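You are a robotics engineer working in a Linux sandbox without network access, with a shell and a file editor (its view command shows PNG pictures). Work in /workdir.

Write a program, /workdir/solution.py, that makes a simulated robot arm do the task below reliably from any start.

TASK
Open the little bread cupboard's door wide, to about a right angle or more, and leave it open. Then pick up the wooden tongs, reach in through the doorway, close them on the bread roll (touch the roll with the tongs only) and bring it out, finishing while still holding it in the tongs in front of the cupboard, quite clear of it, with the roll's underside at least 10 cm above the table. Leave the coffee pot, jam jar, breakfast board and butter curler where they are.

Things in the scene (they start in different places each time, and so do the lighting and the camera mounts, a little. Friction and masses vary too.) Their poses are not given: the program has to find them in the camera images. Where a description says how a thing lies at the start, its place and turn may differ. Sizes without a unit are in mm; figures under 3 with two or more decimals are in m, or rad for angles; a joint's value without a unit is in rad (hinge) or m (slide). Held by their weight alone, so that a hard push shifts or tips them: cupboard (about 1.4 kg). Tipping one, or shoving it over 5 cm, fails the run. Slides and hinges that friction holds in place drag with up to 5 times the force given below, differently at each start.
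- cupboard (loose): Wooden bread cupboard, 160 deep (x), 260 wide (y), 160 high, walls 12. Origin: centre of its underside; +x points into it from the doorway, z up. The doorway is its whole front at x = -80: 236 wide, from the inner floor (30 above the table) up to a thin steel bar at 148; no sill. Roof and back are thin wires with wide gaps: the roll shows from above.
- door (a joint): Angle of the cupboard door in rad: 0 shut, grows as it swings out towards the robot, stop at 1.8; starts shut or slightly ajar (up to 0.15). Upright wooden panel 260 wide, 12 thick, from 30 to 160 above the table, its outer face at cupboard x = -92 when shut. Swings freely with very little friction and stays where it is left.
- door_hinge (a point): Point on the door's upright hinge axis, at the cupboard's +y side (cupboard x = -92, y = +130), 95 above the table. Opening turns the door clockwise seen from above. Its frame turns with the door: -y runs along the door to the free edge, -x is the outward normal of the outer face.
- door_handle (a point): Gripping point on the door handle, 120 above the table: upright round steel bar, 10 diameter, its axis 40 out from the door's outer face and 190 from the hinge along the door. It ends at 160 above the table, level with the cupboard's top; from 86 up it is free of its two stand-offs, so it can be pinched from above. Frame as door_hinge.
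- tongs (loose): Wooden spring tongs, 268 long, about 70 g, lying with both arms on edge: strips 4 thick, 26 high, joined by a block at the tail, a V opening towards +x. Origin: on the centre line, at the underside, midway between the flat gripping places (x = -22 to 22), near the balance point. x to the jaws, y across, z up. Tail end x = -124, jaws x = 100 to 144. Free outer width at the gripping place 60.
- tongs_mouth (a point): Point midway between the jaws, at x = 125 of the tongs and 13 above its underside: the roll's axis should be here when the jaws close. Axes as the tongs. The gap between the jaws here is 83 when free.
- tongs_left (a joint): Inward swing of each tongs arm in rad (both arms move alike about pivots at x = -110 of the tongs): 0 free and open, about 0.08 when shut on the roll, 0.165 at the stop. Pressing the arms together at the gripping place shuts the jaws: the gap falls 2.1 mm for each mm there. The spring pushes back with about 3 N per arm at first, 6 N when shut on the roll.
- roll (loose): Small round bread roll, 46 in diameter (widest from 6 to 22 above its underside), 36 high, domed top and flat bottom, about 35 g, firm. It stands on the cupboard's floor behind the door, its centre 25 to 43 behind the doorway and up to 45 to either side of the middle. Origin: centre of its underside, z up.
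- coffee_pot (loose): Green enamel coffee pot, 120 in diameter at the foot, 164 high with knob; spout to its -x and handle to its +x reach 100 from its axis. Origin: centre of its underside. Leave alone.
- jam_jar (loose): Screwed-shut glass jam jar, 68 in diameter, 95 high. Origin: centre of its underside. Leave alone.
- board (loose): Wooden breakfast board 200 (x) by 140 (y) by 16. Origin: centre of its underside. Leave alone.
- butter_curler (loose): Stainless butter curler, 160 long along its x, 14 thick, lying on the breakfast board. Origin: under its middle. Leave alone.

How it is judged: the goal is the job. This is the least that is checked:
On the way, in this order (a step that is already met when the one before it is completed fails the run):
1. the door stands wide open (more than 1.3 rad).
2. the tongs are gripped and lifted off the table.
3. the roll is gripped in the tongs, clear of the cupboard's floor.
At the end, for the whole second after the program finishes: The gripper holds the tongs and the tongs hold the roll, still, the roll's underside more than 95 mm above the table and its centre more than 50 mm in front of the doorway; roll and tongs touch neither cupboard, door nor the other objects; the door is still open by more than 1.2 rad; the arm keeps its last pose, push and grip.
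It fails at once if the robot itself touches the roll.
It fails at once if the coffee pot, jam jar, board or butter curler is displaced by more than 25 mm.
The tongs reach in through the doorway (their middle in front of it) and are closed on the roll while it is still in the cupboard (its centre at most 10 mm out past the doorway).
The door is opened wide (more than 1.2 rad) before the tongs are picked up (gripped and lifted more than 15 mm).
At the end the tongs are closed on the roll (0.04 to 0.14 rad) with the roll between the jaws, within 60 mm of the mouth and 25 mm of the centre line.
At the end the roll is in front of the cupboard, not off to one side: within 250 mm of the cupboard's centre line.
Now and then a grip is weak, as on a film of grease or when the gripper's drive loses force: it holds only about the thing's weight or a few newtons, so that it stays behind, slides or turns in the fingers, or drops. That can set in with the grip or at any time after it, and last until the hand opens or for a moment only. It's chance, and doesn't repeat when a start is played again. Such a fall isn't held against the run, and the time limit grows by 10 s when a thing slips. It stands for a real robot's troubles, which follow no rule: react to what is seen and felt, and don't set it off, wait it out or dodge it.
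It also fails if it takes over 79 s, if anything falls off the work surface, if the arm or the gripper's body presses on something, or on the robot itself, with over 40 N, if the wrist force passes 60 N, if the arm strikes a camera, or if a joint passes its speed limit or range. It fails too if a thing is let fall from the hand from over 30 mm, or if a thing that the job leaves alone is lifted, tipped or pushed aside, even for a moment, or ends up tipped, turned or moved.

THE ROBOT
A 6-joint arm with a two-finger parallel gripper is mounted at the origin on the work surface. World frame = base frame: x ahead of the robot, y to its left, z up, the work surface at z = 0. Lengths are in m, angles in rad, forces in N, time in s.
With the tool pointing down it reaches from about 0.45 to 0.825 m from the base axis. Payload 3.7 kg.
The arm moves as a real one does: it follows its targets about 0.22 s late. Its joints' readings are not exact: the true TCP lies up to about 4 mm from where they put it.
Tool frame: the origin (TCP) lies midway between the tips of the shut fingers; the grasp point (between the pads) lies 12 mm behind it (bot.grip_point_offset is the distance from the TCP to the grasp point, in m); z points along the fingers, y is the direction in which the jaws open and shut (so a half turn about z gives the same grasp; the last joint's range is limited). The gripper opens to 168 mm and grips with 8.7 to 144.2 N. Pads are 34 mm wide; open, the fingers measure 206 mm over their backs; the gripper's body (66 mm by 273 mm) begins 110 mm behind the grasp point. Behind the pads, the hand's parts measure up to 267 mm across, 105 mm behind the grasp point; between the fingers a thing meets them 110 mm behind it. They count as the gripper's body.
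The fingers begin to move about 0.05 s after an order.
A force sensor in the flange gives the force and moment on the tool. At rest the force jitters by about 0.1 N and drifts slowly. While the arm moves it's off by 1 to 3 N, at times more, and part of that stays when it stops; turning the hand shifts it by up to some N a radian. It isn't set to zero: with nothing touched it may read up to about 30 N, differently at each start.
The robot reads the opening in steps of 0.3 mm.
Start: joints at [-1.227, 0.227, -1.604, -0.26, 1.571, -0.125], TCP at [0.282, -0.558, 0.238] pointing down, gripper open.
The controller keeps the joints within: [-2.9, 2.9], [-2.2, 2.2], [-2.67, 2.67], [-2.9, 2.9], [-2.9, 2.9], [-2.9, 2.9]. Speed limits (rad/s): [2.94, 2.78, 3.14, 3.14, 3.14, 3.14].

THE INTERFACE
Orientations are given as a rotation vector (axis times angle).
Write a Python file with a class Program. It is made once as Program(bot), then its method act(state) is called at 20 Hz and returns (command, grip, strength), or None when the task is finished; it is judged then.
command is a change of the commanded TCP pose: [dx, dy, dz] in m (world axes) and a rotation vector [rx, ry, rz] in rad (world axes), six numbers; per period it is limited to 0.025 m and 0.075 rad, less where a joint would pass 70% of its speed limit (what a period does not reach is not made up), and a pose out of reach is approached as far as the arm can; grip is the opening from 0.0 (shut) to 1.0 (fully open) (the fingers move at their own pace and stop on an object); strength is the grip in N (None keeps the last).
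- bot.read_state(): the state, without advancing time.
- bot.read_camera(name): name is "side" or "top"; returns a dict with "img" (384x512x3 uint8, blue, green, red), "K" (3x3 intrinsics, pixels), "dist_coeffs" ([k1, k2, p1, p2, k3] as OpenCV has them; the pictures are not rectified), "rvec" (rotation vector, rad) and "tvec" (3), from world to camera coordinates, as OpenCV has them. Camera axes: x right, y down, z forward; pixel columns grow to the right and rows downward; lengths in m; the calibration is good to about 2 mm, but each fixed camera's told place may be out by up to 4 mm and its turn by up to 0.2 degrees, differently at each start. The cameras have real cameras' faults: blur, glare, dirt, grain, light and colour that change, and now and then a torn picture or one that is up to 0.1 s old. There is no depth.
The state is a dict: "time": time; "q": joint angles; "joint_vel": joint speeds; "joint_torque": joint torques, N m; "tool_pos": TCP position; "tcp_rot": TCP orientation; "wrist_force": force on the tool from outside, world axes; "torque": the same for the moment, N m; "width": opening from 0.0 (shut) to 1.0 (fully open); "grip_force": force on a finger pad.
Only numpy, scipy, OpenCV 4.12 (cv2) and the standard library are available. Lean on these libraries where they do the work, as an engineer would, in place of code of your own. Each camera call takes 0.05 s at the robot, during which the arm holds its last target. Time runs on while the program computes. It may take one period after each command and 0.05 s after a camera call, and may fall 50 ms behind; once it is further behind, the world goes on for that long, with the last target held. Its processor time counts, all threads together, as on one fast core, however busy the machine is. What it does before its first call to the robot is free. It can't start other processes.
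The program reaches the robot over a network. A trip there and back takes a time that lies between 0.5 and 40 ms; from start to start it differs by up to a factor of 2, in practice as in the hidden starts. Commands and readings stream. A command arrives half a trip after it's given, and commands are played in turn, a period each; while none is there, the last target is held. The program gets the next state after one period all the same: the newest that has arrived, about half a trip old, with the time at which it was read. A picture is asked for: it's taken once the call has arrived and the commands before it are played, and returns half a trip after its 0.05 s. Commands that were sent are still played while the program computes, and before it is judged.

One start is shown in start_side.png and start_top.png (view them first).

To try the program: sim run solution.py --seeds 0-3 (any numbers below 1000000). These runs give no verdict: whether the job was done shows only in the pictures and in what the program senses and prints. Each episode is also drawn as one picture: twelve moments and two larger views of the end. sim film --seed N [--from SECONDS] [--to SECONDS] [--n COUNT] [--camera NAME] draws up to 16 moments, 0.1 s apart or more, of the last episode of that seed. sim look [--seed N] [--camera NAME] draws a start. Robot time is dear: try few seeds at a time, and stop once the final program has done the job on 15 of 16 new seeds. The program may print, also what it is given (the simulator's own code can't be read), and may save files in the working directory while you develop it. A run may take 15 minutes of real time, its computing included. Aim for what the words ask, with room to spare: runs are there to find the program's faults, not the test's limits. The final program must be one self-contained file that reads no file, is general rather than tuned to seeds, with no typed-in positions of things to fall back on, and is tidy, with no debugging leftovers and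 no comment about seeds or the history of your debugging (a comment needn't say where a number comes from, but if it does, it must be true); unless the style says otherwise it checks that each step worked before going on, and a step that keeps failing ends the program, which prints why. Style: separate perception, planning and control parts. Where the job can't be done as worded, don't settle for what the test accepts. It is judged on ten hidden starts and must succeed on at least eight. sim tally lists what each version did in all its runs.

View /workdir/start_side.png

View /workdir/start_top.png

```bash
cd /workdir; ls -la; sim --help; sim run --help; sim look --help; sim film --help; nproc; python3 -V; python3 -c "import scipy, cv2; print(scipy.__version__, cv2.__version__)"
```

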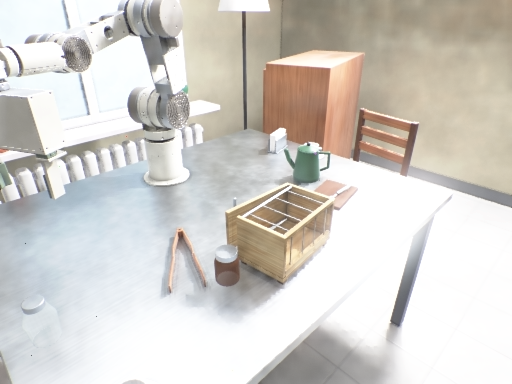

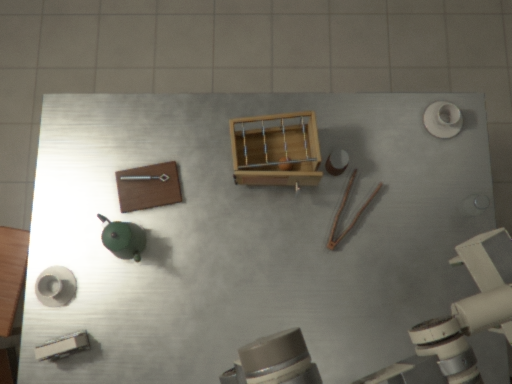

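```text
total 436
drwxr-xr-x  3 agent agent   4096 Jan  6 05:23 .
drwxr-xr-x 23 root  root    4096 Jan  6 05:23 ..
drwxr-xr-x  2 agent agent   4096 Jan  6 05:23 pics
-rw-r--r--  1 agent agent 202626 Jan  1  1970 start_side.png
-rw-r--r--  1 agent agent 226682 Jan  1  1970 start_top.png
usage: sim [-h] {run,look,film,tally} ...

positional arguments:
  {run,look,film,tally}

options:
  -h, --help            show this help message and exit
usage: sim run [-h] [--seeds SEEDS] [--film] program

positional arguments:
  program

options:
  -h, --help     show this help message and exit
  --seeds SEEDS
  --film
usage: sim look [-h] [--seed SEED] [--camera CAMERA]

options:
  -h, --help       show this help message and exit
  --seed SEED
  --camera CAMERA
usage: sim film [-h] [--seed SEED] [--from START] [--to STOP] [--n N]
                [--camera CAMERA]

options:
  -h, --help       show this help message and exit
  --seed SEED
  --from START
  --to STOP
  --n N
  --camera CAMERA
4
Python 3.13.15
1.16.1 4.12.0
```

```bash
cd /workdir; for s in 0 1 2 3 4 5 6 7; do sim look --seed $s; done; ls -la pics; sim tally
```

```text
picture: /workdir/pics/look_1.png
picture: /workdir/pics/look_2.png
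picture: /workdir/pics/look_3.png
picture: /workdir/pics/look_4.png
picture: /workdir/pics/look_5.png
picture: /workdir/pics/look_6.png
picture: /workdir/pics/look_7.png
picture: /workdir/pics/look_8.png
total 1944
drwxr-xr-x 2 agent agent   4096 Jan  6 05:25 .
drwxr-xr-x 3 agent agent   4096 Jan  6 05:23 ..
-rw-r--r-- 1 agent agent 228092 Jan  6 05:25 look_1.png
-rw-r--r-- 1 agent agent 229193 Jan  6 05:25 look_2.png
-rw-r--r-- 1 agent agent 238760 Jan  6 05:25 look_3.png
-rw-r--r-- 1 agent agent 242815 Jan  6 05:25 look_4.png
-rw-r--r-- 1 agent agent 320409 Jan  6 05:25 look_5.png
-rw-r--r-- 1 agent agent 239333 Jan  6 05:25 look_6.png
-rw-r--r-- 1 agent agent 237045 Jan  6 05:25 look_7.png
-rw-r--r-- 1 agent agent 231768 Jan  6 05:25 look_8.png
no runs yet
```

```bash
cd /workdir; python3 -c "
import cv2,numpy as np
ims=[cv2.imread(f'pics/look_{i}.png') for i in range(1,9)]
print([i.shape for i in ims])
cv2.imwrite('m.png',np.vstack([np.hstack(ims[i:i+3]) for i in (0,3,5)]))"; python3 -c "import matplotlib; print(1)"; pip list 2>/dev/null
```

View /workdir/m.png

```text
[(384, 512, 3), (384, 512, 3), (384, 512, 3), (384, 512, 3), (384, 512, 3), (384, 512, 3), (384, 512, 3), (384, 512, 3)]
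Traceback (most recent call last):
  File "<string>", line 1, in <module>
    import matplotlib; print(1)
    ^^^^^^^^^^^^^^^^^
ModuleNotFoundError: No module named 'matplotlib'
```

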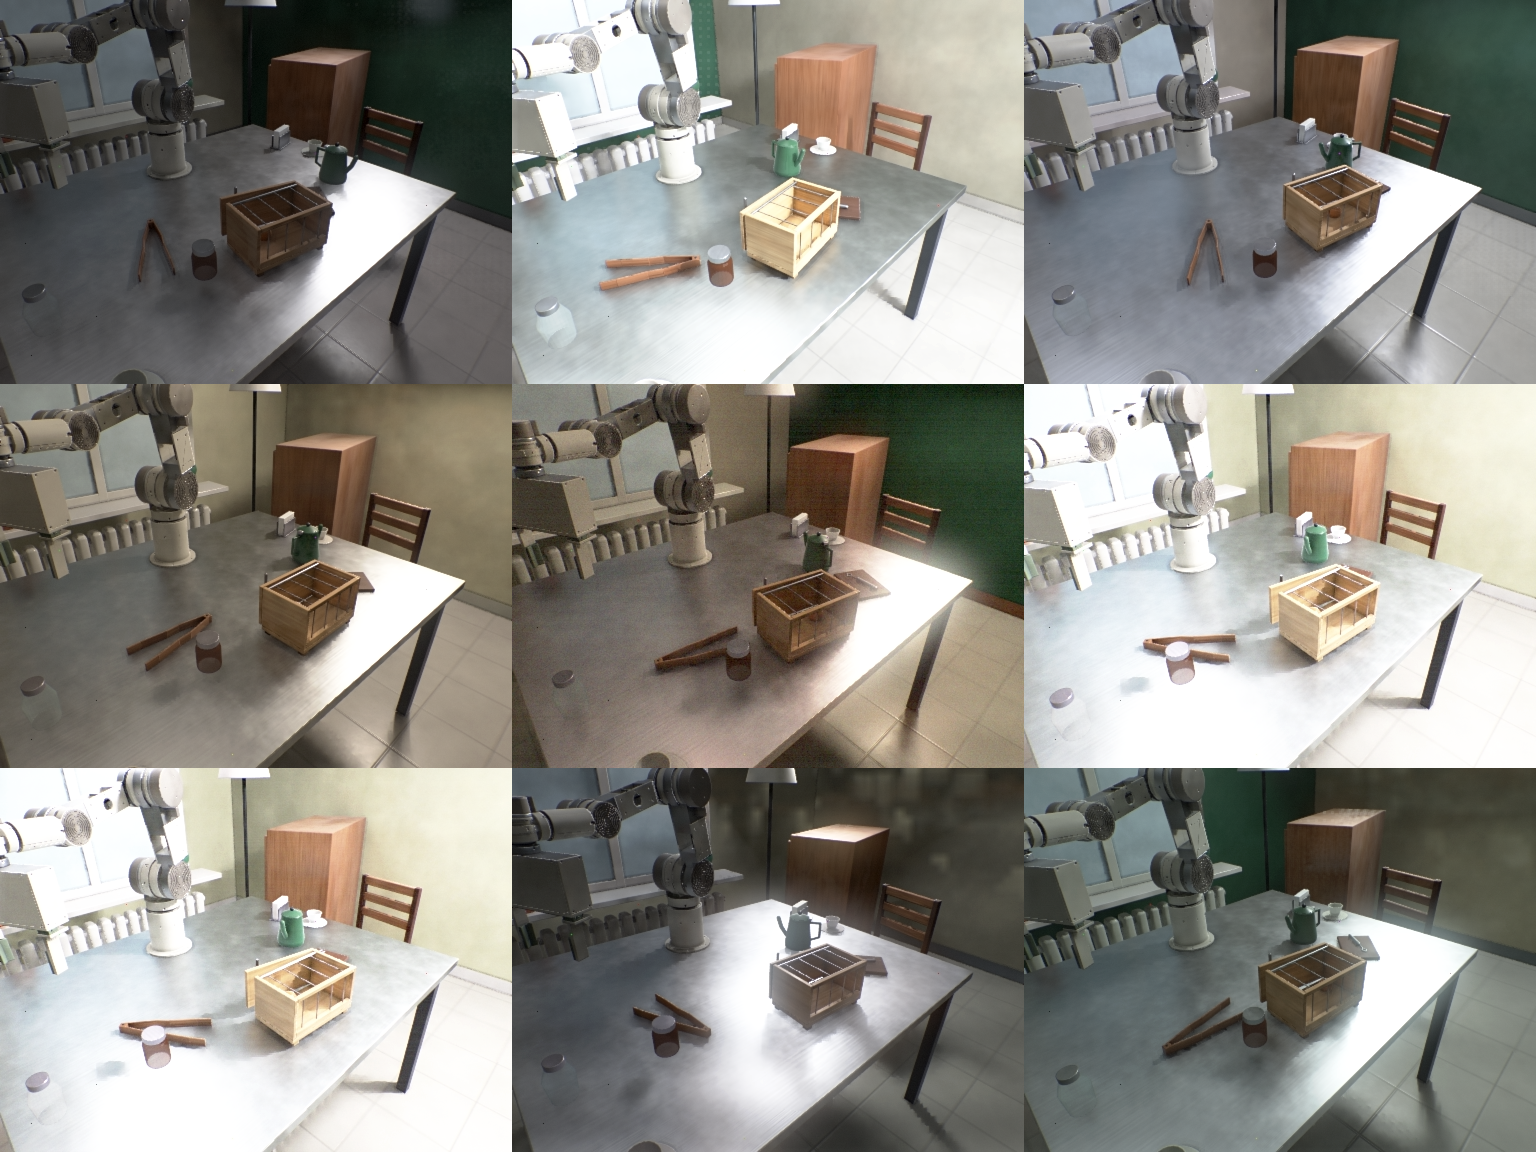

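```bash
cd /workdir; mkdir -p data; cat > cap.py <<'E'
import pickle, time, os, numpy as np
class Program:
    def __init__(s, bot):
        s.bot=bot
    def act(s, st):
        d={'state':st,'top':[], 'side':[]}
        for i in range(5):
            for c in ('top','side'): d[c].append(s.bot.read_camera(c))
        n=len([f for f in os.listdir('/workdir/data') if f.startswith('cap')])
        pickle.dump(d,open(f'/workdir/data/cap{n}.pkl','wb'))
        print(n, st, s.bot.read_state()['time'], [a for a in dir(s.bot) if a[0]!='_'], s.bot.grip_point_offset)
        for c in ('top','side'): print({k:v for k,v in d[c][0].items() if k!='img'})
        return None
E
time sim run cap.py --seeds 0; for s in 1 2 3 4 5 6 7 8 9 10 11; do sim run cap.py --seeds $s | tail -n 2; done; ls data
```

```text
seed 0: ran (1.81 s)
  peaks (forces smoothed over 0.04 s; joint_speed as a share of its limit): {'wrist_N': 0.03, 'joint_speed': 0.0}
  printed:
    0 {'time': 0.0, 'q': array([-1.22710109,  0.22722711, -1.60423276, -0.25952554,  1.57079875,
           -0.12510275]), 'joint_vel': array([ 0.00061226, -0.00018886, -0.00143257, -0.00127863, -0.00157469,
            0.00028375]), 'joint_torque': array([ 4.66064165e-02, -4.44156390e+01,  3.70288689e+01, -8.83801230e+00,
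           -2.93803643e-03,  2.29482103e-02]), 'tool_pos': array([ 0.28233148, -0.55737798,  0.23797705]), 'tcp_rot': array([-2.67603414e+00,  1.64437163e+00,  1.39163553e-03]), 'wrist_force': array([  5.99066164,  11.26318777, -18.84983609]), 'torque': array([ 0.34829578, -0.02518126,  0.09674698]), 'grip_force': 0.0, 'width': 0.9991310558266873} 0.5083 ['MotionError', 'grip_point_offset', 'read_camera', 'read_state'] 0.0115
    {'K': array([[486.72      ,   0.        , 260.40666667],
           [  0.        , 486.72      , 207.5       ],
           [  0.        ,   0.        ,   1.        ]]), 'dist_coeffs': array([-0.0055,  0.    ,  0.    ,  0.    ,  0.    ]), 'rvec': array([ 2.11819748, -2.13046298,  0.20038016]), 'tvec': array([-0.0057503 ,  0.54743383,  1.44069237])}
    {'K': array([[344.504,   0.   , 251.3  ],
           [  0.   , 344.448, 195.58 ],
           [  0.   ,   0.   ,   1.   ]]), 'dist_coeffs': array([-0.04981,  0.05189, -0.00034,  0.00079, -0.01515]), 'rvec': array([ 1.93555451,  0.8443488 , -0.48234017]), 'tvec': array([-0.36663253, -0.1108761 ,  1.52965191])}
1 run
           [  0.   ,   0.   ,   1.   ]]), 'dist_coeffs': array([-0.04981,  0.05189, -0.00034,  0.00079, -0.01515]), 'rvec': array([ 1.96703883,  0.81242999, -0.50335312]), 'tvec': array([-0.37887151, -0.09755942,  1.52671063])}
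1 run
           [  0.   ,   0.   ,   1.   ]]), 'dist_coeffs': array([-0.04981,  0.05189, -0.00034,  0.00079, -0.01515]), 'rvec': array([ 1.97343088,  0.87096108, -0.47338426]), 'tvec': array([-0.36275475, -0.14223408,  1.53180194])}
1 run
           [  0.   ,   0.   ,   1.   ]]), 'dist_coeffs': array([-0.04981,  0.05189, -0.00034,  0.00079, -0.01515]), 'rvec': array([ 1.93700162,  0.85314793, -0.49403912]), 'tvec': array([-0.34992982, -0.10072072,  1.50754053])}
1 run
           [  0.   ,   0.   ,   1.   ]]), 'dist_coeffs': array([-0.04981,  0.05189, -0.00034,  0.00079, -0.01515]), 'rvec': array([ 1.93247237,  0.86271468, -0.50289778]), 'tvec': array([-0.3325532 , -0.0980131 ,  1.56829454])}
1 run
           [  0.   ,   0.   ,   1.   ]]), 'dist_coeffs': array([-0.04981,  0.05189, -0.00034,  0.00079, -0.01515]), 'rvec': array([ 1.95583627,  0.81194011, -0.50556559]), 'tvec': array([-0.36388404, -0.07497196,  1.52188402])}
1 run
           [  0.   ,   0.   ,   1.   ]]), 'dist_coeffs': array([-0.04981,  0.05189, -0.00034,  0.00079, -0.01515]), 'rvec': array([ 1.91402518,  0.86864144, -0.48506445]), 'tvec': array([-0.34530146, -0.09377384,  1.54209349])}
1 run
           [  0.   ,   0.   ,   1.   ]]), 'dist_coeffs': array([-0.04981,  0.05189, -0.00034,  0.00079, -0.01515]), 'rvec': array([ 1.97838679,  0.79968557, -0.49532177]), 'tvec': array([-0.36995798, -0.10094325,  1.52554455])}
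1 run
           [  0.   ,   0.   ,   1.   ]]), 'dist_coeffs': array([-0.04981,  0.05189, -0.00034,  0.00079, -0.01515]), 'rvec': array([ 1.95023812,  0.83996848, -0.49426467]), 'tvec': array([-0.36969731, -0.09240464,  1.55737888])}
1 run
           [  0.   ,   0.   ,   1.   ]]), 'dist_coeffs': array([-0.04981,  0.05189, -0.00034,  0.00079, -0.01515]), 'rvec': array([ 1.9381656 ,  0.87454629, -0.47665105]), 'tvec': array([-0.36941982, -0.11989241,  1.54233888])}
1 run
           [  0.   ,   0.   ,   1.   ]]), 'dist_coeffs': array([-0.04981,  0.05189, -0.00034,  0.00079, -0.01515]), 'rvec': array([ 1.93540112,  0.88789483, -0.47909012]), 'tvec': array([-0.36004779, -0.11494912,  1.55373839])}
1 run
           [  0.   ,   0.   ,   1.   ]]), 'dist_coeffs': array([-0.04981,  0.05189, -0.00034,  0.00079, -0.01515]), 'rvec': array([ 1.9543701 ,  0.84139186, -0.49117836]), 'tvec': array([-0.3619975 , -0.09531986,  1.55504007])}
1 run
cap0.pkl
cap1.pkl
cap10.pkl
cap11.pkl
cap2.pkl
cap3.pkl
cap4.pkl
cap5.pkl
cap6.pkl
cap7.pkl
cap8.pkl
cap9.pkl

real	0m2.984s
user	0m0.020s
sys	0m0.004s
```

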